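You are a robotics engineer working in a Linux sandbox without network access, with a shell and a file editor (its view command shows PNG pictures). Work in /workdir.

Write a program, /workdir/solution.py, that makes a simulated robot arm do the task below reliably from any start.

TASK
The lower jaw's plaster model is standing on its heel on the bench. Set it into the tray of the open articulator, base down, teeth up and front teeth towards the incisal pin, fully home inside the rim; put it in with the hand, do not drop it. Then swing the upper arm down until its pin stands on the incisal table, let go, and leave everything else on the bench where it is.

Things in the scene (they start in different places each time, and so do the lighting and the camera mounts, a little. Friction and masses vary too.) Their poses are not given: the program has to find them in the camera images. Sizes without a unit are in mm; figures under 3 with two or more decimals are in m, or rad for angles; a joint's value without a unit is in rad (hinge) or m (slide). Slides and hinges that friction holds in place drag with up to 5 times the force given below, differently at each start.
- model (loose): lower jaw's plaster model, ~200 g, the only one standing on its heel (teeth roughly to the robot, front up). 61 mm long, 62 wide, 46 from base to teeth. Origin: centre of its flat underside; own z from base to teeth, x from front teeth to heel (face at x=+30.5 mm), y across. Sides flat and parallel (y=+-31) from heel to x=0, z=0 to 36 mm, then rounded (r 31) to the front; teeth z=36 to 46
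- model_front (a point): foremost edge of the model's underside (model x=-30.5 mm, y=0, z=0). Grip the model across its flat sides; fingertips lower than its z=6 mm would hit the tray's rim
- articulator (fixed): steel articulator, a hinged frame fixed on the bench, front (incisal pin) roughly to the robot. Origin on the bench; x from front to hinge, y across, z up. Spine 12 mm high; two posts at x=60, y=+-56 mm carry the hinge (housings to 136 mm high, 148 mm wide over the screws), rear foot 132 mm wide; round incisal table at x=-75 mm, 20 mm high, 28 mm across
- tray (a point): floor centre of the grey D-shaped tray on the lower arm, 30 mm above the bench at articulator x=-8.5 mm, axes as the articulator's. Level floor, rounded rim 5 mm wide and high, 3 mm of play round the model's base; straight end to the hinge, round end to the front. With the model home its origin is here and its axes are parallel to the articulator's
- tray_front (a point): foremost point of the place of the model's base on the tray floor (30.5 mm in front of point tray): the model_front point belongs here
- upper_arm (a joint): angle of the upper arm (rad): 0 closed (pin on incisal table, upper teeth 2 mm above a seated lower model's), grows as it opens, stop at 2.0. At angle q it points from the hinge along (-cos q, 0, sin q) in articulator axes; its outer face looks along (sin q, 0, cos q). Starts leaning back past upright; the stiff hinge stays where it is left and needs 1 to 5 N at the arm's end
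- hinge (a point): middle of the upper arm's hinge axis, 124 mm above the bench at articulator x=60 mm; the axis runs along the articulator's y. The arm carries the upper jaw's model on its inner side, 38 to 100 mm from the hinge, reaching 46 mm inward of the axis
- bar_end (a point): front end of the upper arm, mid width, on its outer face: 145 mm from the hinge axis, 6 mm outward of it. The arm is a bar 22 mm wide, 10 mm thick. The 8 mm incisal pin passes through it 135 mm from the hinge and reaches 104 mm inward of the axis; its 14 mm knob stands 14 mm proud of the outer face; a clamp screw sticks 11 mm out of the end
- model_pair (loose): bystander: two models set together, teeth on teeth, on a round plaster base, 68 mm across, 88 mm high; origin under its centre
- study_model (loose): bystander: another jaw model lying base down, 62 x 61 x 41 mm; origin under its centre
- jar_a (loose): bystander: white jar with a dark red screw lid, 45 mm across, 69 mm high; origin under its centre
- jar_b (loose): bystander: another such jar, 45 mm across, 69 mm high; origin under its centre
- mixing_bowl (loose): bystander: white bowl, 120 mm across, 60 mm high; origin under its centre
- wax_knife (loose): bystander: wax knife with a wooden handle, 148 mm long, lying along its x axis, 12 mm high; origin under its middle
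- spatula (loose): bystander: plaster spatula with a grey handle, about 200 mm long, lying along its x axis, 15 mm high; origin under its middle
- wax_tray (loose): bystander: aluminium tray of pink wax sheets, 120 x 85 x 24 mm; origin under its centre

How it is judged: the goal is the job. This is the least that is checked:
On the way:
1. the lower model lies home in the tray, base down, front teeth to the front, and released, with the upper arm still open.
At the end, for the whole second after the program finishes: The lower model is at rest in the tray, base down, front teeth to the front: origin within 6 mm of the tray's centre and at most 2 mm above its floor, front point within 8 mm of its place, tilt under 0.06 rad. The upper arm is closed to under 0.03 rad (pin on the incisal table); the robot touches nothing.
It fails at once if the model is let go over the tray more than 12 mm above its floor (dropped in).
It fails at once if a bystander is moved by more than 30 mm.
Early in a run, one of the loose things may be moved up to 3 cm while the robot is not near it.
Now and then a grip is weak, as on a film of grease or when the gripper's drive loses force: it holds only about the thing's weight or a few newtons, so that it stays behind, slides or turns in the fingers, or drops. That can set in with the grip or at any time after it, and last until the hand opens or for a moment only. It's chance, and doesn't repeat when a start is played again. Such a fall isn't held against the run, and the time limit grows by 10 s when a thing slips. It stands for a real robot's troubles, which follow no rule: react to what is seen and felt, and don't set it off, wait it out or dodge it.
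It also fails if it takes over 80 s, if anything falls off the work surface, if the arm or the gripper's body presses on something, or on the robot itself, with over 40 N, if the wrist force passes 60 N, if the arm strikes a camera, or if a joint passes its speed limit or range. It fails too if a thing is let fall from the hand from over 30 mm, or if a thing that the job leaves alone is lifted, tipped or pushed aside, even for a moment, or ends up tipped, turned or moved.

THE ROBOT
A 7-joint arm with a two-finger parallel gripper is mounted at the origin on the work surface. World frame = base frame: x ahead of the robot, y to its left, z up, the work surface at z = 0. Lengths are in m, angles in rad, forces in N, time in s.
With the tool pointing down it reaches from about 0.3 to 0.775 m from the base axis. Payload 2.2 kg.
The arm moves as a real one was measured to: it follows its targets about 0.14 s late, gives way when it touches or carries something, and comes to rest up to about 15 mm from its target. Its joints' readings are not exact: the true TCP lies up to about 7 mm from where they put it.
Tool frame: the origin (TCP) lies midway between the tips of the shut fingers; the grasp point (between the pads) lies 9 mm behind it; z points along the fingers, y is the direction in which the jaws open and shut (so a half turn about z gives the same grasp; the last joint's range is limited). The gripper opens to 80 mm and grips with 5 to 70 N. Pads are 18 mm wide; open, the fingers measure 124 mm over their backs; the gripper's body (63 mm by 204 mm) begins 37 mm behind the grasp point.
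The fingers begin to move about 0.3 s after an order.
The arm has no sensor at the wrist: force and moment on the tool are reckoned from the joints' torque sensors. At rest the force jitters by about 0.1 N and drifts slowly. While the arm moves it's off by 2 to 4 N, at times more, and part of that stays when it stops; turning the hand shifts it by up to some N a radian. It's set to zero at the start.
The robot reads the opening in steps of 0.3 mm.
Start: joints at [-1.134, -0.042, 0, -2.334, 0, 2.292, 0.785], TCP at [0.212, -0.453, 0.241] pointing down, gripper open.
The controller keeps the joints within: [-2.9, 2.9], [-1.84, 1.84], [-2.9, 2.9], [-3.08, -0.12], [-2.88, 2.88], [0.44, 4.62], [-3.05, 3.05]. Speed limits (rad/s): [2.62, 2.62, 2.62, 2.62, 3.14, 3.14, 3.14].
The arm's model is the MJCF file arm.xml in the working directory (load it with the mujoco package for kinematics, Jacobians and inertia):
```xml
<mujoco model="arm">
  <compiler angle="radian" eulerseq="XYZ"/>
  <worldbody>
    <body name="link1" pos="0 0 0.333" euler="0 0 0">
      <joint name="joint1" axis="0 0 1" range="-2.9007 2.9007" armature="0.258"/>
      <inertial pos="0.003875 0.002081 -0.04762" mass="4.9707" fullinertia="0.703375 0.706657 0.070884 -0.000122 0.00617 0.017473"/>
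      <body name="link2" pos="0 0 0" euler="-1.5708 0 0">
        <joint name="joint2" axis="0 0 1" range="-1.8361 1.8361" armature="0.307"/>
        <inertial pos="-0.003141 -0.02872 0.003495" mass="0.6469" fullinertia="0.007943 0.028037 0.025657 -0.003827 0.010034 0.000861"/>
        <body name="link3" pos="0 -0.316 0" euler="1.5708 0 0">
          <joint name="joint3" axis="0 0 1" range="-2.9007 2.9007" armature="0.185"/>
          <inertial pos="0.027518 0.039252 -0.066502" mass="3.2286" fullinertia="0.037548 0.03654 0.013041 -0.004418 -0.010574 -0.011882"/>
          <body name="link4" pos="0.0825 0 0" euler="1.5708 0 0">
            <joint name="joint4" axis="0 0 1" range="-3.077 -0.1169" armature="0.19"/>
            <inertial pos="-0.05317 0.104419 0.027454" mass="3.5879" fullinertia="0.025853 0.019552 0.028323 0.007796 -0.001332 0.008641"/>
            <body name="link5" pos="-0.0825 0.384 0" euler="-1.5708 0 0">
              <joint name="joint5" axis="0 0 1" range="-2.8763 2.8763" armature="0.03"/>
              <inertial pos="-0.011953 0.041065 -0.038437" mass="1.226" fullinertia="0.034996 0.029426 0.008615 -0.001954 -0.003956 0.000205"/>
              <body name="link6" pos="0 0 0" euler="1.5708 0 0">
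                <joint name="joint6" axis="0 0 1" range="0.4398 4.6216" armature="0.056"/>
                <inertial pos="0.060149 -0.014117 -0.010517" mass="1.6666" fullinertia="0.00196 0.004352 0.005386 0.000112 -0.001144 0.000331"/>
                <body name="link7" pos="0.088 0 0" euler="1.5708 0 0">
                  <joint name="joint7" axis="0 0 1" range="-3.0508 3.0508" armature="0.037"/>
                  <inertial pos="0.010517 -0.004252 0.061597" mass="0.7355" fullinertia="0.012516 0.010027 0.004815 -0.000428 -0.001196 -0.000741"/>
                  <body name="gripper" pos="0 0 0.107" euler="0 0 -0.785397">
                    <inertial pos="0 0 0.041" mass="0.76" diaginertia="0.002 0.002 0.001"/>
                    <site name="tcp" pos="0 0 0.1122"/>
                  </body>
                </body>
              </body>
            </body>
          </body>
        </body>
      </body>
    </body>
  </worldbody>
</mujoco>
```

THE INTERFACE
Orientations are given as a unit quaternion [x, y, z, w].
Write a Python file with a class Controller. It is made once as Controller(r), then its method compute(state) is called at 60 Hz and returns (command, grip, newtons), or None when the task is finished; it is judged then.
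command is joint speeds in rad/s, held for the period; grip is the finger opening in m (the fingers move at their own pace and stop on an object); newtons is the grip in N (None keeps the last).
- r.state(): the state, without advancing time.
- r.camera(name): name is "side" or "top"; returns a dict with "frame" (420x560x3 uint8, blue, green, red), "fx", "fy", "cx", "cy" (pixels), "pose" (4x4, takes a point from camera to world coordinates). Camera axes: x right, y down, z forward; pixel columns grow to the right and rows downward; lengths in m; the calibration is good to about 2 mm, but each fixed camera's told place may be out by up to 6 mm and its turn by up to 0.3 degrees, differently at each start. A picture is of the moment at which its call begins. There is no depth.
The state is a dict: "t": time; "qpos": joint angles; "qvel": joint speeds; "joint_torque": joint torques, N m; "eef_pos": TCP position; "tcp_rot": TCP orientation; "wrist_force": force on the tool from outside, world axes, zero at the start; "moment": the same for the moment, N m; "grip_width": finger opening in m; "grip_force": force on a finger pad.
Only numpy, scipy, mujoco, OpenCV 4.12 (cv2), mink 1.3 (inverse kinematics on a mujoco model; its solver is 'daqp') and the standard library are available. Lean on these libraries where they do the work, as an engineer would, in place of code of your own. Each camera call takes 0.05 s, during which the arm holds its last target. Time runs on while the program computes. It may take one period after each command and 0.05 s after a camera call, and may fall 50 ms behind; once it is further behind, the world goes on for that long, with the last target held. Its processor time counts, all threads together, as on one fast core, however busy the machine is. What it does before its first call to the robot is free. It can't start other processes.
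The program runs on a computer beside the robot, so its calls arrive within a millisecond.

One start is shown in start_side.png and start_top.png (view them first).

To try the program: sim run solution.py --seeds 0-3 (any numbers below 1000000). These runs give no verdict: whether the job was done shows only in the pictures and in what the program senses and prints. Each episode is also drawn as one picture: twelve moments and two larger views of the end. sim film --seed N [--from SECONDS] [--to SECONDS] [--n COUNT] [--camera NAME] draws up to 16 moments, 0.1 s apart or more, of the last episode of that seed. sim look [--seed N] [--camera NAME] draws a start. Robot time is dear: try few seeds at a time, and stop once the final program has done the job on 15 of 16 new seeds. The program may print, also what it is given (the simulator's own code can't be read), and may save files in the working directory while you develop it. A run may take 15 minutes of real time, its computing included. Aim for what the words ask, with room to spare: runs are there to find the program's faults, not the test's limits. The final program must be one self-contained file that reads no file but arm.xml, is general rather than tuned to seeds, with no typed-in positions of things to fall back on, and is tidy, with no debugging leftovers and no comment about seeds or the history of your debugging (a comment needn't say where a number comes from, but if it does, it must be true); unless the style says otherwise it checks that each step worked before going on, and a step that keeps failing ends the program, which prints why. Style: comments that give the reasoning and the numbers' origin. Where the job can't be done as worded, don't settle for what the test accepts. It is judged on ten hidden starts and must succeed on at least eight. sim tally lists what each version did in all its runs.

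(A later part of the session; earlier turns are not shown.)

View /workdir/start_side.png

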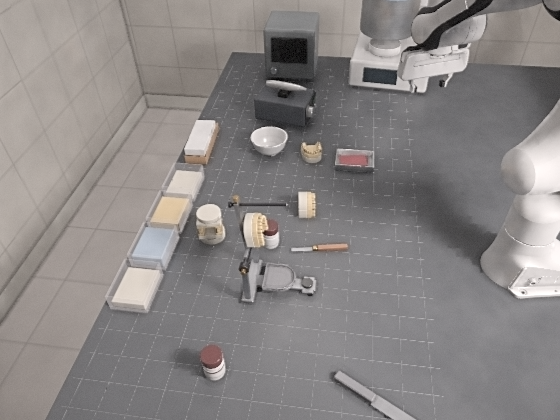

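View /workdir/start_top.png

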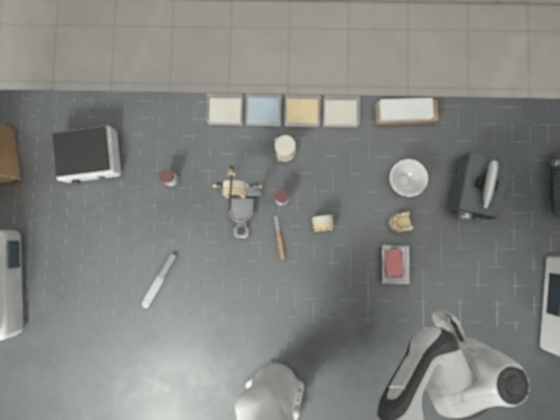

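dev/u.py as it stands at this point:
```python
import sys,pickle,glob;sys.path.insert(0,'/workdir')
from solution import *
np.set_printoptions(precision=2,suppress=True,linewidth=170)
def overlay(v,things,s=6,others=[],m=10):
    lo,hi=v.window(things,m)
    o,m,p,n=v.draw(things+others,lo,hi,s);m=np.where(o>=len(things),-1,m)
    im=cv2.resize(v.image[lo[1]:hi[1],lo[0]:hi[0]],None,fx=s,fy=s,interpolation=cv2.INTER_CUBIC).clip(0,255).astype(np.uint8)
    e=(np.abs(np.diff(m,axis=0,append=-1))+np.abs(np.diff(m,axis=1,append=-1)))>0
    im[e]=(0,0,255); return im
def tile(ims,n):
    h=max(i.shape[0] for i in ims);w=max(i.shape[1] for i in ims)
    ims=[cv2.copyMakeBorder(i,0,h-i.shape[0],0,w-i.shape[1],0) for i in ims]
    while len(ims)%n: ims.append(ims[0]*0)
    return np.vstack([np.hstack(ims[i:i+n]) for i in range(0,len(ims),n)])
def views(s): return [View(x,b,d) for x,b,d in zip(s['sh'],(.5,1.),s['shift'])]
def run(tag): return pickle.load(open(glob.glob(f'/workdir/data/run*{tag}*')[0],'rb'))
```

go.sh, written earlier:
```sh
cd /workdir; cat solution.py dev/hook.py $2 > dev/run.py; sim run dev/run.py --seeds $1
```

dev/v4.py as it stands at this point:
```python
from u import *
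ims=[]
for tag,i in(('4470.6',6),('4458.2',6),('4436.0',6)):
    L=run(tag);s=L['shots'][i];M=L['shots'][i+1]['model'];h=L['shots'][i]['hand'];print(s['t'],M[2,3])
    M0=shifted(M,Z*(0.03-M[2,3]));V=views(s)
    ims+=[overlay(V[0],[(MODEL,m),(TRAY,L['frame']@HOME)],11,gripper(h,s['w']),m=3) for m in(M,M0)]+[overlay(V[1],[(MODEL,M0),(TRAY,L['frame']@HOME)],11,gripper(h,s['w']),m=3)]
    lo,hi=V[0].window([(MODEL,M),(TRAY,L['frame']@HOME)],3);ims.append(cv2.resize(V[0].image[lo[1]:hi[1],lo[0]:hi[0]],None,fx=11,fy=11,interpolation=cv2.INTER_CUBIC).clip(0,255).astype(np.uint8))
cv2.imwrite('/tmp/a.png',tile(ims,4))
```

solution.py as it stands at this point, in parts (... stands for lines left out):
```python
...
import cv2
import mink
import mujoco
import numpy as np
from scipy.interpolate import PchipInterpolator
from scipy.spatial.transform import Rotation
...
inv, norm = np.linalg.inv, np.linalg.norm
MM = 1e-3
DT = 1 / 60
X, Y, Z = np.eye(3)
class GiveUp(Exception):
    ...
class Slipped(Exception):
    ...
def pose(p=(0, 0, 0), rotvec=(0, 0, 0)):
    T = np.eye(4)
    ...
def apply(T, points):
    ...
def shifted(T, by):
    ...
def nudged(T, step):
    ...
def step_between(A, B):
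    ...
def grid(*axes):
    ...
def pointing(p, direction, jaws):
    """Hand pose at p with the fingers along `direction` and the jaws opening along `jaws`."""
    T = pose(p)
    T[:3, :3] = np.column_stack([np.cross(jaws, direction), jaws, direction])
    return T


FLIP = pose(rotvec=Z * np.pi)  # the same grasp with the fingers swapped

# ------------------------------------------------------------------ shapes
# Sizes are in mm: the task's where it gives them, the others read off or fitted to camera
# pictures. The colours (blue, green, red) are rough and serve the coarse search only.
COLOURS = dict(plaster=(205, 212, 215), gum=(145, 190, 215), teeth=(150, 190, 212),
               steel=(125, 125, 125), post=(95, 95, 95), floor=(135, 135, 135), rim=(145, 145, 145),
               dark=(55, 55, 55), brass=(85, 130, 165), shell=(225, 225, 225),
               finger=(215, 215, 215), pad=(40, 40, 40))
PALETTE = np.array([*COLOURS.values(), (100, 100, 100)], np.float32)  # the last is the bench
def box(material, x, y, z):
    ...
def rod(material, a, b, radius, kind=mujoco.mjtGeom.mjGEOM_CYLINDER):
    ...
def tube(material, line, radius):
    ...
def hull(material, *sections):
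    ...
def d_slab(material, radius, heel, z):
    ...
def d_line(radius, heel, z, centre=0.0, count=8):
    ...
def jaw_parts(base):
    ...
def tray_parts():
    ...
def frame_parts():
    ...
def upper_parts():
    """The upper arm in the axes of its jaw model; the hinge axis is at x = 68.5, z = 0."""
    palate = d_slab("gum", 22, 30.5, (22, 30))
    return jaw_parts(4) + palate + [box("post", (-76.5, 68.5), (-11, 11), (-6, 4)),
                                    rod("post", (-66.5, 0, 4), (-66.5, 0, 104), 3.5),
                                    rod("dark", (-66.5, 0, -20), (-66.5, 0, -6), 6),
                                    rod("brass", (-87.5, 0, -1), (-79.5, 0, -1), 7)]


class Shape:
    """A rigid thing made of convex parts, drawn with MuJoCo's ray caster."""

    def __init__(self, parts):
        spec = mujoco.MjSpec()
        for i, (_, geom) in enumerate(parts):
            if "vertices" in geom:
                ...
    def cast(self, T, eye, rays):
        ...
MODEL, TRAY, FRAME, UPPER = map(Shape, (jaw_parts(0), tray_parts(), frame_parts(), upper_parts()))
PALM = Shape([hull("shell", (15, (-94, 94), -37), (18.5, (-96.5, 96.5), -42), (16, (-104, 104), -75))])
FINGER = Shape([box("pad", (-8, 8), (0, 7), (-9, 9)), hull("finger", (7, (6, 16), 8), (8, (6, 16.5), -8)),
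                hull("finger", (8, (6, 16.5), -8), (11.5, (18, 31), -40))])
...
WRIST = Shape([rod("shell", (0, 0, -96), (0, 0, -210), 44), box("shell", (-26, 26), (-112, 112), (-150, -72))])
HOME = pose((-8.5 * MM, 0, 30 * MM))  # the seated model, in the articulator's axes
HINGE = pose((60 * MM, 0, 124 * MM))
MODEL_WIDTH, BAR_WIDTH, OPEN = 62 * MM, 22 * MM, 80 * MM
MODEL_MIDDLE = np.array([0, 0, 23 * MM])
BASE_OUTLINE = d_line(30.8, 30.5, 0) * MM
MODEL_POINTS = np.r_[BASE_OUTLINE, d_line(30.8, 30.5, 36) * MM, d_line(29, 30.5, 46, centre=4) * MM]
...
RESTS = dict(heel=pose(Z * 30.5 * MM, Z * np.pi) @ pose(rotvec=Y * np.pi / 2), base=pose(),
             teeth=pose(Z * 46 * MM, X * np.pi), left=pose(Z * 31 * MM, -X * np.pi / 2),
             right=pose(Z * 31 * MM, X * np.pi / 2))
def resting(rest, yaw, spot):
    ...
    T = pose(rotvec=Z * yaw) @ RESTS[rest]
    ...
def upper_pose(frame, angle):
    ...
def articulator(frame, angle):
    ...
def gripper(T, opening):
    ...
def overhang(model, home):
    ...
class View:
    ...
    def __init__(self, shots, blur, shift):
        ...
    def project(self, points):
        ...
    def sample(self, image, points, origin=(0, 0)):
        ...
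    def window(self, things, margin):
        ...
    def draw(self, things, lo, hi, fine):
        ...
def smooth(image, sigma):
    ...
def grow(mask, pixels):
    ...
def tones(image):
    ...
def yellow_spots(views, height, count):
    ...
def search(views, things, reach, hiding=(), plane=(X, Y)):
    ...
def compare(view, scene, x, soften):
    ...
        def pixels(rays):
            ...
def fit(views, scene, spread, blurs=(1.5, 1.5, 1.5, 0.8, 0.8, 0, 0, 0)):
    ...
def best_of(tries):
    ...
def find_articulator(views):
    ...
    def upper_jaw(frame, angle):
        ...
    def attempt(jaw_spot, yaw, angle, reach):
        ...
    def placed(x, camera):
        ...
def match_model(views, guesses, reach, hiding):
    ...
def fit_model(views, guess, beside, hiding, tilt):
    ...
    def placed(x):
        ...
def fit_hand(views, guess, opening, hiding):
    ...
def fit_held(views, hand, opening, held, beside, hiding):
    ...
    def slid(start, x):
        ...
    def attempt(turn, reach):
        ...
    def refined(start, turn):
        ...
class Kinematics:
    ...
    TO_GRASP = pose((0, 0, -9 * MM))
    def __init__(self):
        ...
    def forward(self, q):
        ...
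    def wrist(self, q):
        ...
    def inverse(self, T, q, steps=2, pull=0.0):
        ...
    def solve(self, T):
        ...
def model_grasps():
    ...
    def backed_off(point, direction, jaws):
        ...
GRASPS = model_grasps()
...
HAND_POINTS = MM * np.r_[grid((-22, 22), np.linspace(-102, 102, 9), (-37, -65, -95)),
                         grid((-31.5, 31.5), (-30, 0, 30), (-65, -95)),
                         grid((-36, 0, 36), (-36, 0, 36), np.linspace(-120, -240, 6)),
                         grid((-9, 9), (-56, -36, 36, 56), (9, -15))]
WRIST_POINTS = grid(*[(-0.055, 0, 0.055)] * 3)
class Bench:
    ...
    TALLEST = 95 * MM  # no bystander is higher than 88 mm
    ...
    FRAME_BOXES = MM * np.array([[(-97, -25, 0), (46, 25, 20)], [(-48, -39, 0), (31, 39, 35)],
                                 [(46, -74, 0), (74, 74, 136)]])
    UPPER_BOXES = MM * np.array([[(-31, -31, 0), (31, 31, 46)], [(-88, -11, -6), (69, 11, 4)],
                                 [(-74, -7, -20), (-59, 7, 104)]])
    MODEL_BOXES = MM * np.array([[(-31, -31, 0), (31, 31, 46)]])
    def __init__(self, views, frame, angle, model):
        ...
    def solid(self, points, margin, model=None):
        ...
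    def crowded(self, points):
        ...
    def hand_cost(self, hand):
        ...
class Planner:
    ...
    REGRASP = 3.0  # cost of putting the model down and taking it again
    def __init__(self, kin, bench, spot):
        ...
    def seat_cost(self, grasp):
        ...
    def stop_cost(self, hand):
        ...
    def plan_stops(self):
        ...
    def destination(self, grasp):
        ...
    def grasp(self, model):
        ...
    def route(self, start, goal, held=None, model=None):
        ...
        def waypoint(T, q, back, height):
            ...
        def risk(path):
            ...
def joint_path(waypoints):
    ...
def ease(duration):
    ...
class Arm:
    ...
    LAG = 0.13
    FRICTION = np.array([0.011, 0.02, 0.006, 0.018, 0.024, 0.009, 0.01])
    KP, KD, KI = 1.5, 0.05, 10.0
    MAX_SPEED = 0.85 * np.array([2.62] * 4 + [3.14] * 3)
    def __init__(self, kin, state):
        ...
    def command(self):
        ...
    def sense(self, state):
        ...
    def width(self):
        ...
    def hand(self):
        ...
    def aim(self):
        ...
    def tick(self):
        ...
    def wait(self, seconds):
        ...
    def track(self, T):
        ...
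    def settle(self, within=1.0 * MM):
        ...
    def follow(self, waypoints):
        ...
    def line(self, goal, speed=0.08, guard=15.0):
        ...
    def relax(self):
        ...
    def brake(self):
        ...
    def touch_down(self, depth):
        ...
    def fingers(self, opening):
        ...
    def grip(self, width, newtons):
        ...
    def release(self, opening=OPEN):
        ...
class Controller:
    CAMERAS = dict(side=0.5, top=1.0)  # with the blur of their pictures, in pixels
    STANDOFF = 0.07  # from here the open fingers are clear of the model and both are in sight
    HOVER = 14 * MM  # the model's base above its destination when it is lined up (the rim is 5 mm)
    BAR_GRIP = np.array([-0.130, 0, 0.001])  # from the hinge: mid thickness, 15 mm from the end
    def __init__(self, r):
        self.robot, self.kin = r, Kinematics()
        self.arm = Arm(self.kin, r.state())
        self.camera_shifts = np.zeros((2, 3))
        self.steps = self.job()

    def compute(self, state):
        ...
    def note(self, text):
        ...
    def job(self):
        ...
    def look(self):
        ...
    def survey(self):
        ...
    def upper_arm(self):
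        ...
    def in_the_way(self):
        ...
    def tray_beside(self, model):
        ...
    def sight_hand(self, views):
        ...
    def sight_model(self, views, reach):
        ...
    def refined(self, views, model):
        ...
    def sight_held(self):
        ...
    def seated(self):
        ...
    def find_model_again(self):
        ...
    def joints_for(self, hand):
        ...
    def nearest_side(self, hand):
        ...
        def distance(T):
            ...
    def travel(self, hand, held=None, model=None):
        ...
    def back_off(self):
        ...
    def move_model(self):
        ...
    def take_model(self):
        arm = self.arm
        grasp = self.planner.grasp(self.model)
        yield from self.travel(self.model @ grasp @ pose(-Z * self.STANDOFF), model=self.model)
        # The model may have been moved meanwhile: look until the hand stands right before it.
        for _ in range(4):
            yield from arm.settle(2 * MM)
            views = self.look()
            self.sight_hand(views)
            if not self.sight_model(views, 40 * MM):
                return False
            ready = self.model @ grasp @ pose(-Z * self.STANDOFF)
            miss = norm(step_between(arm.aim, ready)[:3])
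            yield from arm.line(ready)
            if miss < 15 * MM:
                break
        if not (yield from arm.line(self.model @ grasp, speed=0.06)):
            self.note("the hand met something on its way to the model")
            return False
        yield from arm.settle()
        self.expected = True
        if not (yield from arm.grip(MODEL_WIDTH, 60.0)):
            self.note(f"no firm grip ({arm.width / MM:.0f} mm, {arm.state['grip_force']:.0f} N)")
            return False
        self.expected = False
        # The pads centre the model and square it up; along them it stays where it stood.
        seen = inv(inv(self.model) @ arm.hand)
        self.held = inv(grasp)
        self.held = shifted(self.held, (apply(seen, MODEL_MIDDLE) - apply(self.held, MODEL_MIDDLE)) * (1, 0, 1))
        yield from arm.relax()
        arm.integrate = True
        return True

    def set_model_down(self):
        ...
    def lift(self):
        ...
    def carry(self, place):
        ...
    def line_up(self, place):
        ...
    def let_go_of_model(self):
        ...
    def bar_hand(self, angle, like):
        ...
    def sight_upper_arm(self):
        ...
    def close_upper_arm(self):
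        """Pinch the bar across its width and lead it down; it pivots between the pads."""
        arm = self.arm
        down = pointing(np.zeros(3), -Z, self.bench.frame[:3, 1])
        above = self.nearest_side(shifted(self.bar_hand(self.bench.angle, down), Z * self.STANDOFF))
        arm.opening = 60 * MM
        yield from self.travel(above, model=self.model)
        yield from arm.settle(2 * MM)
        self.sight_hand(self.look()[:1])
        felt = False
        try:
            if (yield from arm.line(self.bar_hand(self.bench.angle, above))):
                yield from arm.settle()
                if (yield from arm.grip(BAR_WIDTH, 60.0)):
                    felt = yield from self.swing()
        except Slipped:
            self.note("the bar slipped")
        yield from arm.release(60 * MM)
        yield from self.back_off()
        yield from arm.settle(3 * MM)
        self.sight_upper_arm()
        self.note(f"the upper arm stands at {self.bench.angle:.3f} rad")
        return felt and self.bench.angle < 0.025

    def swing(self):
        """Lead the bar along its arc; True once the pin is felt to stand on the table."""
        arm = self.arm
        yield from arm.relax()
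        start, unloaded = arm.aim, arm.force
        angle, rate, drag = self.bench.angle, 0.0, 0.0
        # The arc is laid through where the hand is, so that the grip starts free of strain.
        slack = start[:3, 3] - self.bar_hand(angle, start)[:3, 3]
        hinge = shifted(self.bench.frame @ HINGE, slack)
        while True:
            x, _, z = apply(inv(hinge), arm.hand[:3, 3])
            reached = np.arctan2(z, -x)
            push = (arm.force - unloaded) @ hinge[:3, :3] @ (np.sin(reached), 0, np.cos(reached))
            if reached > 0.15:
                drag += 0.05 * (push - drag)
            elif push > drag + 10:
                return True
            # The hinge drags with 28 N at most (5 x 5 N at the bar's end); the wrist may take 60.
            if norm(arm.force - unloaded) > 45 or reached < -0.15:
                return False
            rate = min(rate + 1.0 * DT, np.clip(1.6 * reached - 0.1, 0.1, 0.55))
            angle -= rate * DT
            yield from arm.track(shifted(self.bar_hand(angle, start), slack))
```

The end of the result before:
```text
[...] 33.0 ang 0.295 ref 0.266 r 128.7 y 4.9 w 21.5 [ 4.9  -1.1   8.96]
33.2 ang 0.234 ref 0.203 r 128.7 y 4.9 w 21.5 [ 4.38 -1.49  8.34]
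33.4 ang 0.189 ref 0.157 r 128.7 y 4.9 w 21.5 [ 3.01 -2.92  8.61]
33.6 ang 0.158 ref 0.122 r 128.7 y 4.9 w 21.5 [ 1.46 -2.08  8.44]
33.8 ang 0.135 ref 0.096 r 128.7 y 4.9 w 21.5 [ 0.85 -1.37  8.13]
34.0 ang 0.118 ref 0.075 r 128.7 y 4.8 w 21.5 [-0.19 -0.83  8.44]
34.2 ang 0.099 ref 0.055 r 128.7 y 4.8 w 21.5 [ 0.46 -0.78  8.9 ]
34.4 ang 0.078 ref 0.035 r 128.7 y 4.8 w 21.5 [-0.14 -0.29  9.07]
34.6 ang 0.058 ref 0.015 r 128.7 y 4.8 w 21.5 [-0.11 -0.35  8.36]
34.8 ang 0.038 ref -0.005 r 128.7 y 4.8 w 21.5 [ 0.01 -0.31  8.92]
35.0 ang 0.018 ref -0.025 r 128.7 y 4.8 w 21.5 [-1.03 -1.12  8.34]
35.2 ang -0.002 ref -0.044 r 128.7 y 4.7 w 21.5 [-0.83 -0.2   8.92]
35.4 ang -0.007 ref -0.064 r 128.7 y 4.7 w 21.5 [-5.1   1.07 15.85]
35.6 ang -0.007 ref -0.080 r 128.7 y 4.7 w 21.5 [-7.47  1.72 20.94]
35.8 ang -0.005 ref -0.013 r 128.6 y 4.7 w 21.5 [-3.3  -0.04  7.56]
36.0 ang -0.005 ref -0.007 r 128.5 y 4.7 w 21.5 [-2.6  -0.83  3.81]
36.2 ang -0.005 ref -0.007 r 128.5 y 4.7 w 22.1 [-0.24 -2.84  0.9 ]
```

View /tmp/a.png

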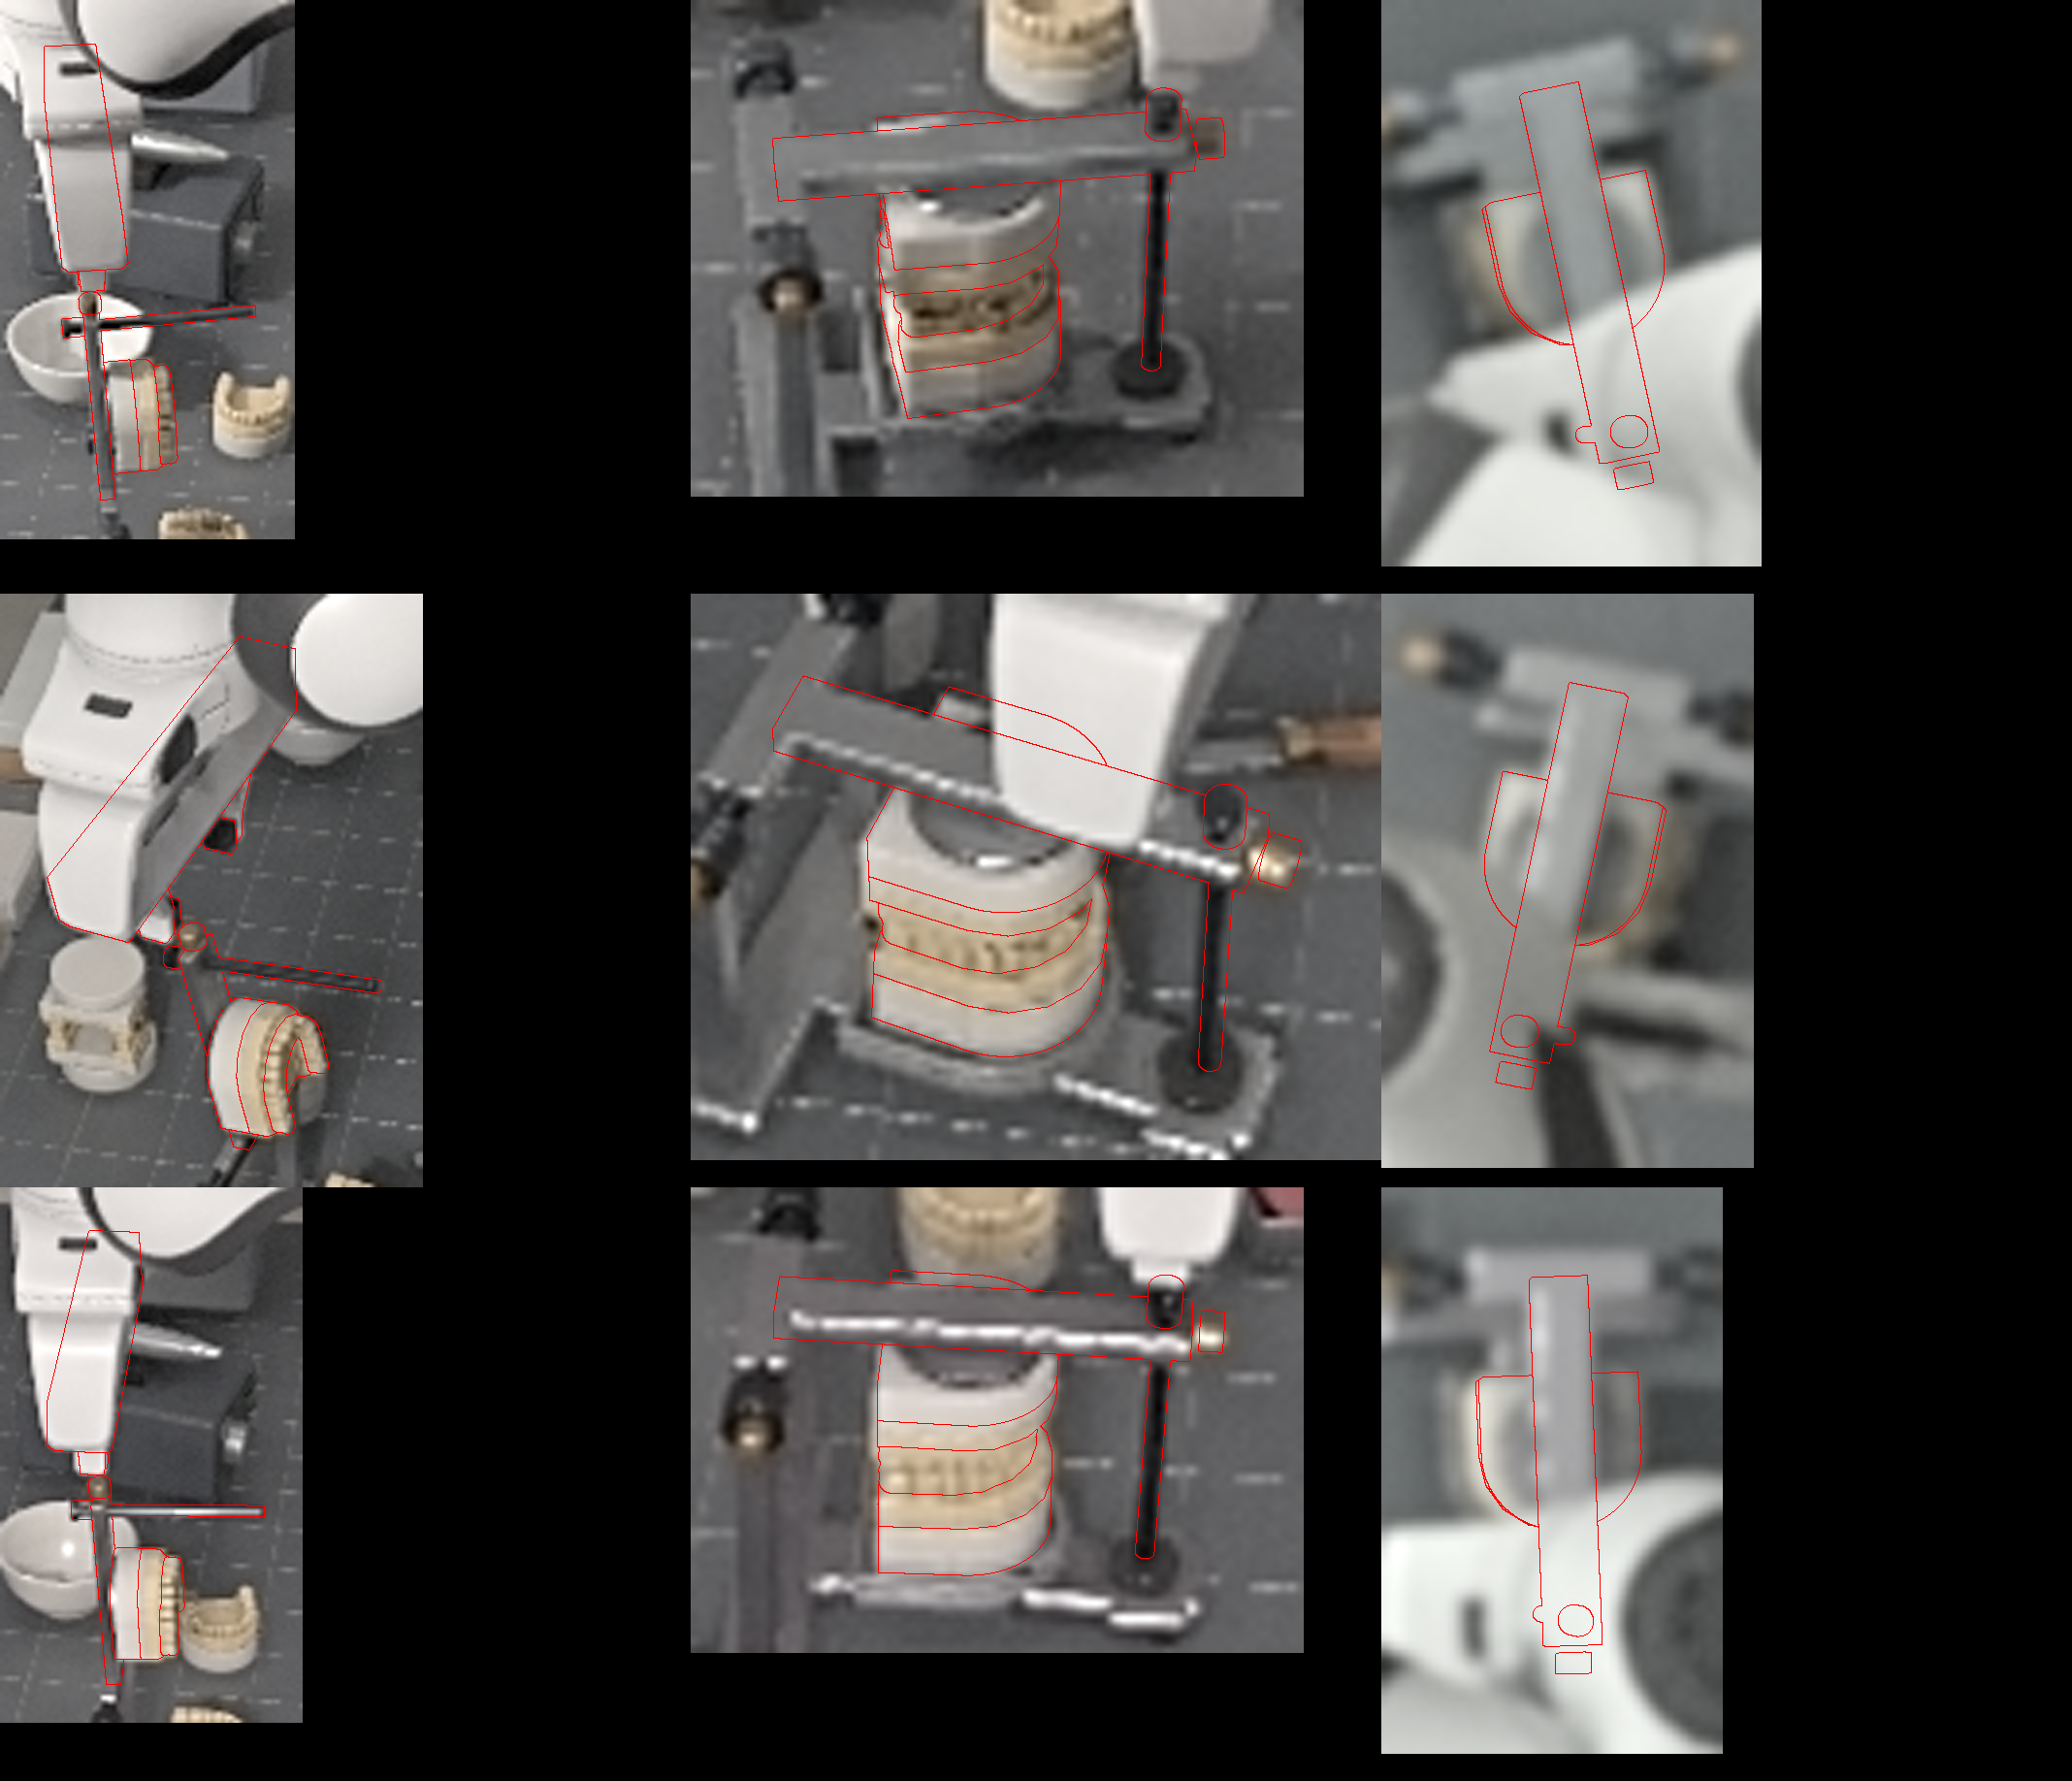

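```bash
cd /workdir; python - <<'E'
s=open('solution.py').read()
a=s.index('    palate = d_slab');b=s.index('class Shape')
s=s[:a]+'''    return [*jaw_parts(8), *d_slab("gum", 22, 30.5, (22, 30)), rod("mount", (0, 0, 4), (0, 0, 8), 22),
            box("bar", (-76.5, 68.5), (-11, 11), (-6, 4)), rod("pin", (-66.5, 0, 4), (-66.5, 0, 104), 3.5),
            rod("dark", (-66.5, 0, -20), (-66.5, 0, -6), 6), rod("brass", (-87.5, 0, -1), (-79.5, 0, -1), 6.5)]


'''+s[b:]
s=s.replace('''               dark=(55, 55, 55), brass=(85, 130, 165), shell=(225, 225, 225),
               finger=(215, 215, 215), pad=(40, 40, 40))''','''               bar=(105, 105, 105), mount=(110, 110, 110), pin=(75, 75, 75), dark=(55, 55, 55),
               brass=(85, 130, 165), shell=(225, 225, 225), finger=(215, 215, 215), pad=(40, 40, 40))''')
s=s.replace('''        yield from arm.settle(2 * MM)
        self.sight_hand(self.look()[:1])
''','')
open('solution.py','w').write(s)
E
cat > dev/v8.py <<'E'
from u import *
ims=[]
for tag in('5023.7','4974.9','4970.5'):
    L=run(tag);F=L['frame'];G,a=find_articulator(views(L['shots'][0]));print(tag,(G[0][:2,3]-F[:2,3]+L['shots'][1]['shift'][0][:2])*1e3,a-L['shots'][2]['angle'])
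    F=shifted(G[0],L['shots'][1]['shift'][0])
    for s in [s for s in L['shots'] if s['t']>35][:3]:
        V=views(s)[:1];hid=[*gripper(s['hand'],s['w']),(WRIST,s['hand'])];o=[]
        for a0 in(0,.1):
          for bes in([(MODEL,s['model'])],[(MODEL,s['model']),(FRAME,F),(TRAY,F@HOME)]):
            o.append(a0+fit(V,lambda x,_:([(UPPER,upper_pose(F,a0+x[0])),*bes],hid),[.1])[0])
          x=fit(V,lambda x,_:([(UPPER,upper_pose(F,a0+x[0])),(MODEL,shifted(s['model'],np.r_[x[1:],0]))],hid),[.1,.003,.003]);o.append(a0+x[0])
        print(np.round(o,3)*100,np.round([search(V,[(UPPER,upper_pose(F,a))],0,hid)[0] for a in(0,.05,.1,.2,.4,.8,1.2)],2))
    ims.append(overlay(V[0],[(UPPER,upper_pose(F,0)),(MODEL,s['model'])],8))
cv2.imwrite('/tmp/a.png',tile(ims,3))
E
cd dev; OMP_NUM_THREADS=1 python v8.py
```

```text
5023.7 [ 0.25 -0.2 ] 0.0015210449289311256
[0.8 0.9 1.3 6.  7.4 8.2] [0.65 0.6  0.54 0.37 0.04 0.17 0.17]
[1.1 1.1 1.6 6.8 7.2 8.9] [0.65 0.61 0.55 0.37 0.04 0.16 0.17]
[1.  1.  1.5 6.8 7.8 9. ] [0.65 0.6  0.54 0.37 0.04 0.15 0.17]
4974.9 [0.9  0.62] 0.00776802573301727
[-1.3 -1.5 -1.1 -0.6 -1.4 -0.1] [ 0.7   0.67  0.59  0.4   0.22  0.16 -0.09]
4970.5 [ 0.4  -0.29] 0.001560594586467401
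[-0.6 -0.1 -0.4  0.   0.3  0.6] [0.68 0.62 0.51 0.35 0.02 0.27 0.49]
```

```bash
cd /workdir; python - <<'E'
s=open('solution.py').read()
s=s.replace("self.bench.angle < 0.025","self.bench.angle < 0.03")
s=s.replace("angle, rate, drag = self.bench.angle, 0.0, 0.0","angle, rate = self.bench.angle, 0.0")
s=s.replace('''            if reached > 0.15:
                drag += 0.05 * (push - drag)
            elif push > drag + 10:''','''            if reached > 0.2:
                self.drag += 0.05 * (push - self.drag)
            elif push > self.drag + 10:''')
s=s.replace("        self.steps = self.job()","        self.drag = 0.0\n        self.steps = self.job()")
open('solution.py','w').write(s)
E
bash dev/go.sh 4-11 | grep -v -e fit_hand -e drawn
```

```text
seed 4: ran (38.68 s, 4.78 s of it while the program computed)
  peaks (forces smoothed over 0.04 s; joint_speed as a share of its limit): {'wrist_N': 24.03, 'joint_speed': 0.78}
  printed:
          [0.0] match_model 0.89
          [0.0] fit_model [ 580.4 -165.2   33.1]
          [4.6] match_model 0.90
          [4.6] fit_model rel [  56.3 -325.8    3.4] [ 219.3    6.4 -219.1] over 325.6
          [14.2] fit_held 0.78 d [ 5.9  0.  -1.9] [ 0. -0.  0.] grasp [ 9.2  0.  30.4] rel [-44.4  -4.4  23.3] [ 0.  -0.3  0.1] over 44.3
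          [16.4] fit_held 0.79 d [-0.3  0.  -0.7] [ 0. -0.  0.] grasp [ 9.4  0.  29.7] rel [-0.   1.4 13.9] [ 0.  -0.2 -0. ] over 1.2
          [18.7] fit_held 0.80 d [-0.1  0.  -0.3] [ 0. -0.  0.] grasp [ 9.6  0.  29.4] rel [ 0.5 -0.2  2.2] [ 0.1 -0.5 -0.1] over 0.5
          [21.7] match_model 0.80
          [21.7] fit_model rel [1.1 0.7 3.5] [ 2.5 -4.5  1.4] over 1.5
     21.7 s  the model is home
     36.8 s  the upper arm stands at 0.010 rad
     36.8 s  the upper arm is closed
    data/run1799225240.5.pk
seed 5: ran (52.48 s, 6.42 s of it while the program computed)
  peaks (forces smoothed over 0.04 s; joint_speed as a share of its limit): {'wrist_N': 18.77, 'joint_speed': 0.78}
  printed:
          [0.0] match_model 0.83
          [0.0] fit_model [597.3 186.4  33.5]
          [5.9] match_model 0.79
          [5.9] fit_model rel [ 20.1 359.    3.6] [-220.3    4.3  220.2] over 358.8
      9.6 s  the model slipped
          [15.4] match_model 0.81
          [15.4] match_model 0.79
          [15.4] fit_model rel [ 18.8 361.2   2.5] [ 221.6    1.2 -221.5] over 361.0
          [15.4] fit_model rel [ 19.1 361.2   2.5] [ 221.6    1.2 -221.5] over 361.0
          [19.7] match_model 0.79
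          [19.7] fit_model rel [ 19.1 361.1   2.8] [ 221.7    1.  -221.6] over 360.9
          [28.8] fit_held 0.80 d [-2.2  0.   2.4] [ 0. -0.  0.] grasp [ 0.5  0.  28.2] rel [-37.4   3.8  34.6] [ 0.1  0.4 -0. ] over 37.3
          [31.0] fit_held 0.81 d [0.6 0.  1.1] [ 0. -0.  0.] grasp [ 0.1  0.  29.5] rel [ 0.3 -0.  13.1] [-0.  -0.3  0.1] over 0.3
          [33.1] fit_held 0.79 d [0.5 0.  0.4] [ 0. -0.  0.] grasp [ 0.2  0.  30.1] rel [1.  0.2 2.5] [ 0.  -0.4  0. ] over 1.0
          [35.9] match_model 0.81
          [35.9] fit_model rel [0.9 1.7 1.5] [ 4.3  2.5 -3.5] over 2.0
     35.9 s  the model is home
     50.6 s  the upper arm stands at 0.005 rad
     50.6 s  the upper arm is closed
    data/run1799225296.2.pk
seed 6: stopped at 90.00 s: out of time (90.0 s, 9.17 s of it while the program computed)
  peaks (forces smoothed over 0.04 s; joint_speed as a share of its limit): {'wrist_N': 4.17, 'joint_speed': 0.85}
  printed:
          [0.0] match_model 0.90
          [0.0] fit_model [ 608.8 -148.7   32.6]
          [4.8] match_model 0.89
          [4.8] fit_model rel [  59.4 -293.8    2.6] [ 221.     2.4 -221.2] over 293.6
          [13.5] fit_held 0.79 d [ -2.6   0.  -37.6] [  0.  139.2   0. ] grasp [ 5.6 -0.  27.9] rel [-65.4  -3.8  52.9] [ -0.3 139.1   0.1] over 43.8
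          [20.8] fit_held 0.76 d [ 9.3 -0.  35. ] [   0.  -145.2    0. ] grasp [12.1  0.  30.2] rel [  -1.7 -290.7   26.6] [-11.    8.  190.6] over 290.3
          [24.6] fit_held 0.92 d [-6.7  0.   4. ] [0. 0. 0.] grasp [ 4.5  0.  28.7] rel [   6.8 -315.9    5.8] [-145.9  102.9  145.6] over 296.1
          [26.2] fit_held 0.95 d [-1.6  0.   2.3] [0. 0. 0.] grasp [ 1.8  0.  29.4] rel [   5.2 -308.5   11.7] [-145.3  102.5  145.5] over 288.6
          [28.6] fit_held 0.94 d [-0.3  0.   0.1] [0. 0. 0.] grasp [ 1.5  0.  29.3] rel [   3.9 -309.3   -3.3] [-145.6  102.9  145.4] over 289.6
          [31.0] match_model 0.93
          [31.0] fit_model rel [   4.7 -312.8    0.4] [-145.2  103.2  145. ] over 292.9
          [34.2] match_model 0.94
          [34.2] fit_model rel [   4.9 -312.6   -0.3] [-145.6  102.9  145.4] over 292.8
          [42.3] fit_held 0.78 d [  4.8   0.  -36.4] [  -0.  -138.2   -0. ] grasp [ 5.4 -0.  25.2] rel [-64.9   1.3  57.5] [ -0.5 138.4  -0. ] over 42.5
          [48.6] fit_held 0.76 d [-12.   -0.   33.8] [  0.  145.1   0. ] grasp [12.6  0.  31. ] rel [  -0.4 -293.6   25.5] [-11.2   8.1 190.7] over 293.2
          [52.3] fit_held 0.90 d [12.3  0.   6.8] [-0. -0. -0.] grasp [-1.1 -0.  28. ] rel [   7.2 -315.3    1.7] [-145.9  102.9  145.6] over 295.5
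          [54.1] fit_held 0.94 d [-1.1  0.  -1.1] [-0. -0.  0.] grasp [ 0.3 -0.  27.9] rel [   4.5 -308.1   16.6] [-145.4  102.5  145.6] over 288.4
          [56.2] fit_held 0.95 d [1.4 0.  1.9] [ 0. -0. -0.] grasp [-1.9 -0.  28.4] rel [   4.7 -309.2   -3.9] [-145.6  102.8  145.5] over 289.4
          [58.7] match_model 0.94
          [58.7] fit_model rel [   5.5 -312.5   -0. ] [-145.1  103.3  144.9] over 292.5
          [60.1] match_model 0.95
          [60.1] fit_model rel [   5.7 -312.5   -0.5] [-145.6  102.9  145.4] over 292.7
          [68.8] fit_held 0.78 d [  6.3  -0.  -36.6] [  -0.  -138.4   -0. ] grasp [ 6.6 -0.  24. ] rel [-63.1   1.8  59.6] [ -0.5 138.5   0. ] over 41.0
          [75.2] fit_held 0.78 d [-10.9   0.   35.6] [  0.  150.4  -0. ] grasp [11.   0.  29.8] rel [  -1.2 -292.    24. ] [ -6.1   4.5 190.8] over 291.7
          [79.0] fit_held 0.91 d [9.4 0.  3.5] [-0. -0. -0.] grasp [ 1.5 -0.  26.8] rel [   6.7 -315.5    5.3] [-145.7  103.1  145.7] over 295.7
          [80.6] fit_held 0.94 d [-0.6  0.  -0.5] [-0. -0.  0.] grasp [ 2.2 -0.  26.8] rel [   4.2 -308.8   14.5] [-145.1  102.5  145.5] over 289.0
          [82.6] fit_held 0.94 d [0.4 0.  0.3] [-0. -0. -0.] grasp [ 1.7 -0.  26.8] rel [   4.  -309.1    0.1] [-145.6  102.8  145.4] over 289.4
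          [85.0] match_model 0.93
          [85.0] fit_model rel [   4.7 -312.6    1.1] [-145.3  103.1  145.1] over 292.7
          [86.3] match_model 0.94
          [86.3] fit_model rel [   4.9 -312.5    2.6] [-145.8  102.7  145.6] over 292.7
seed 7: ran (40.33 s, 5.59 s of it while the program computed)
  peaks (forces smoothed over 0.04 s; joint_speed as a share of its limit): {'wrist_N': 18.28, 'joint_speed': 0.78}
  printed:
          [0.0] match_model 0.88
          [0.0] fit_model [583.9 192.7  32.7]
          [6.1] match_model 0.87
          [6.1] fit_model rel [-14.9 322.2   2.7] [ 205.6   31.7 -205.6] over 321.4
          [14.4] fit_held 0.84 d [1.3 0.  1.3] [ 0. -0.  0.] grasp [ 3.8  0.  29.2] rel [-39.4   3.5  34.4] [ 0.1  0.4 -0.6] over 39.3
          [16.5] fit_held 0.84 d [0.1 0.  0.7] [ 0. -0.  0.] grasp [ 3.3  0.  29.8] rel [ 0.9 -2.9 11.4] [-0.  -0.3 -0. ] over 2.7
          [18.7] fit_held 0.82 d [ 0.3  0.  -0.1] [ 0. -0.  0.] grasp [ 3.6  0.  30. ] rel [ 0.1  0.1 14.6] [ 0.1  0.  -0. ] over 0.1
          [21.2] fit_held 0.84 d [-0.  0. -0.] [ 0. -0.  0.] grasp [ 3.6  0.  29.9] rel [ 0.8 -0.3  0.2] [-0.1 -0.4  0.1] over 0.8
          [24.1] match_model 0.84
          [24.1] fit_model rel [ 1.5 -1.  -0.1] [ 3.8 -2.8  2.6] over 2.3
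     24.1 s  the model is home
     38.6 s  the upper arm stands at -0.007 rad
     38.6 s  the upper arm is closed
    data/run1799225242.5.pk
seed 8: ran (38.82 s, 5.45 s of it while the program computed)
  peaks (forces smoothed over 0.04 s; joint_speed as a share of its limit): {'wrist_N': 20.15, 'joint_speed': 0.78}
  printed:
          [0.0] match_model 0.90
          [0.0] fit_model [ 599.  -174.    34.1]
          [5.3] match_model 0.90
          [5.3] fit_model rel [   8.1 -368.9    4.1] [-211.5   21.4  211.5] over 368.0
          [6.6] match_model 0.89
          [6.6] fit_model rel [   8.1 -368.9    3.9] [-211.7   21.   211.7] over 368.1
          [15.2] fit_held 0.78 d [ 0.5  0.  -3.8] [0. 0. 0.] grasp [ 6.6  0.  25.3] rel [-44.4  -2.4  30.9] [-0.2  0.2  0.2] over 44.2
          [17.4] fit_held 0.79 d [-0.8  0.  -0.3] [0. 0. 0.] grasp [ 6.3  0.  24.5] rel [ 0.8  0.3 13.8] [-0.1 -0.2 -0.1] over 0.8
          [19.4] fit_held 0.77 d [-0.3  0.  -0.3] [0. 0. 0.] grasp [ 6.3  0.  24.1] rel [0.9 0.3 6.1] [-0.  -0.5  0. ] over 0.9
          [22.3] match_model 0.80
          [22.3] fit_model rel [0.2 1.4 4.9] [ 1.1 -1.4 -0.3] over 1.2
     22.3 s  the model is home
     37.0 s  the upper arm stands at -0.040 rad
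     37.0 s  the upper arm is closed
    data/run1799225358.9.pk
seed 9: ran (38.34 s, 4.38 s of it while the program computed)
  peaks (forces smoothed over 0.04 s; joint_speed as a share of its limit): {'wrist_N': 22.02, 'joint_speed': 0.78}
  printed:
          [0.0] match_model 0.86
          [0.0] fit_model [601.9 154.   38.9]
          [4.7] match_model 0.84
          [4.7] fit_model rel [ 76.  270.3   8.2] [ 217.6    9.4 -217.6] over 270.0
          [6.2] match_model 0.84
          [6.2] fit_model rel [ 76.  270.5   8.2] [ 217.3   10.  -217.3] over 270.2
          [14.8] fit_held 0.82 d [2.6 0.  3.9] [0. 0. 0.] grasp [ 2.7  0.  32. ] rel [-36.5   1.5  26.4] [ 0.2 -0.1 -0.5] over 36.3
          [16.9] fit_held 0.78 d [-2.1  0.  -3.8] [0. 0. 0.] grasp [ 3.9  0.  27.7] rel [-0.8 -0.3 15.8] [-0.1 -0.2  0.1] over 0.6
          [19.0] fit_held 0.76 d [2.3 0.  1.8] [0. 0. 0.] grasp [ 4.3  0.  30.7] rel [ 0.9 -0.4  2. ] [-0.2 -0.6  0.1] over 0.9
          [21.9] match_model 0.82
          [21.9] fit_model rel [0.9 0.7 2.1] [ 2.5 -0.4 -1.1] over 1.2
     21.9 s  the model is home
     36.4 s  the upper arm stands at -0.006 rad
     36.4 s  the upper arm is closed
    data/run1799225355.4.pk
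seed 10: ran (38.96 s, 5.46 s of it while the program computed)
  peaks (forces smoothed over 0.04 s; joint_speed as a share of its limit): {'wrist_N': 21.09, 'joint_speed': 0.78}
  printed:
          [0.0] match_model 0.90
          [0.0] fit_model [ 575.2 -182.4   33.2]
          [4.5] match_model 0.90
          [4.5] fit_model rel [  37.7 -324.5    3.2] [ 203.1   36.  -203.1] over 322.4
          [14.9] fit_held 0.81 d [ 1.3  0.  -3.5] [0. 0. 0.] grasp [ 7.4  0.  26.6] rel [-44.5  -3.5  30.2] [-0.3  0.1  0.1] over 44.4
          [17.0] fit_held 0.82 d [-1.6  0.  -1.7] [0. 0. 0.] grasp [ 7.5  0.  24.3] rel [ 0.1  0.5 15. ] [ 0.  -0.2 -0.1] over 0.3
          [19.4] fit_held 0.82 d [0.3 0.  0.2] [ 0. -0.  0.] grasp [ 7.5  0.  24.7] rel [-0.1 -0.1  6.6] [ 0.1 -0.4 -0.1] over -0.1
          [22.4] match_model 0.84
          [22.4] fit_model rel [0.1 2.  6.5] [ 4.  -2.9  2.7] over 2.5
     22.4 s  the model is home
     37.1 s  the upper arm stands at -0.013 rad
     37.1 s  the upper arm is closed
    data/run1799225406.6.pk
seed 11: ran (38.64 s, 4.84 s of it while the program computed)
  peaks (forces smoothed over 0.04 s; joint_speed as a share of its limit): {'wrist_N': 23.32, 'joint_speed': 0.78}
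  printed:
          [0.0] match_model 0.88
          [0.0] fit_model [ 551.3 -124.7   32.7]
          [4.7] match_model 0.89
          [4.7] fit_model rel [  74.7 -276.2    2.7] [ 218.8    7.1 -218.8] over 275.9
          [13.4] fit_held 0.80 d [ 1.3  0.  -1.8] [ 0. -0.  0.] grasp [ 5.8  0.  27.3] rel [-40.5  -3.6  30.1] [ 0.1 -0.4  0.2] over 40.4
          [15.6] fit_held 0.79 d [-0.4  0.  -0. ] [ 0. -0.  0.] grasp [ 5.5  0.  26.9] rel [ 0.1  2.1 14.9] [ 0.1 -0.2 -0.2] over 1.9
          [16.9] fit_held 0.79 d [0.2 0.  0.4] [ 0. -0.  0.] grasp [ 5.4  0.  27.3] rel [-0.3 -0.2 14.1] [-0.2  0.2  0.3] over 0.2
          [19.0] fit_held 0.80 d [-0.2  0.   0.1] [ 0. -0.  0.] grasp [ 5.2  0.  27.3] rel [0.5 0.4 1.9] [ 0.1 -0.5 -0. ] over 0.5
          [21.8] match_model 0.79
          [21.8] fit_model rel [2.4 0.6 2.2] [ 1.  -5.8  1.5] over 2.8
     21.8 s  the model is home
     36.8 s  the upper arm stands at -0.041 rad
     36.8 s  the upper arm is closed
    data/run1799225473.3.pk
8 run
```

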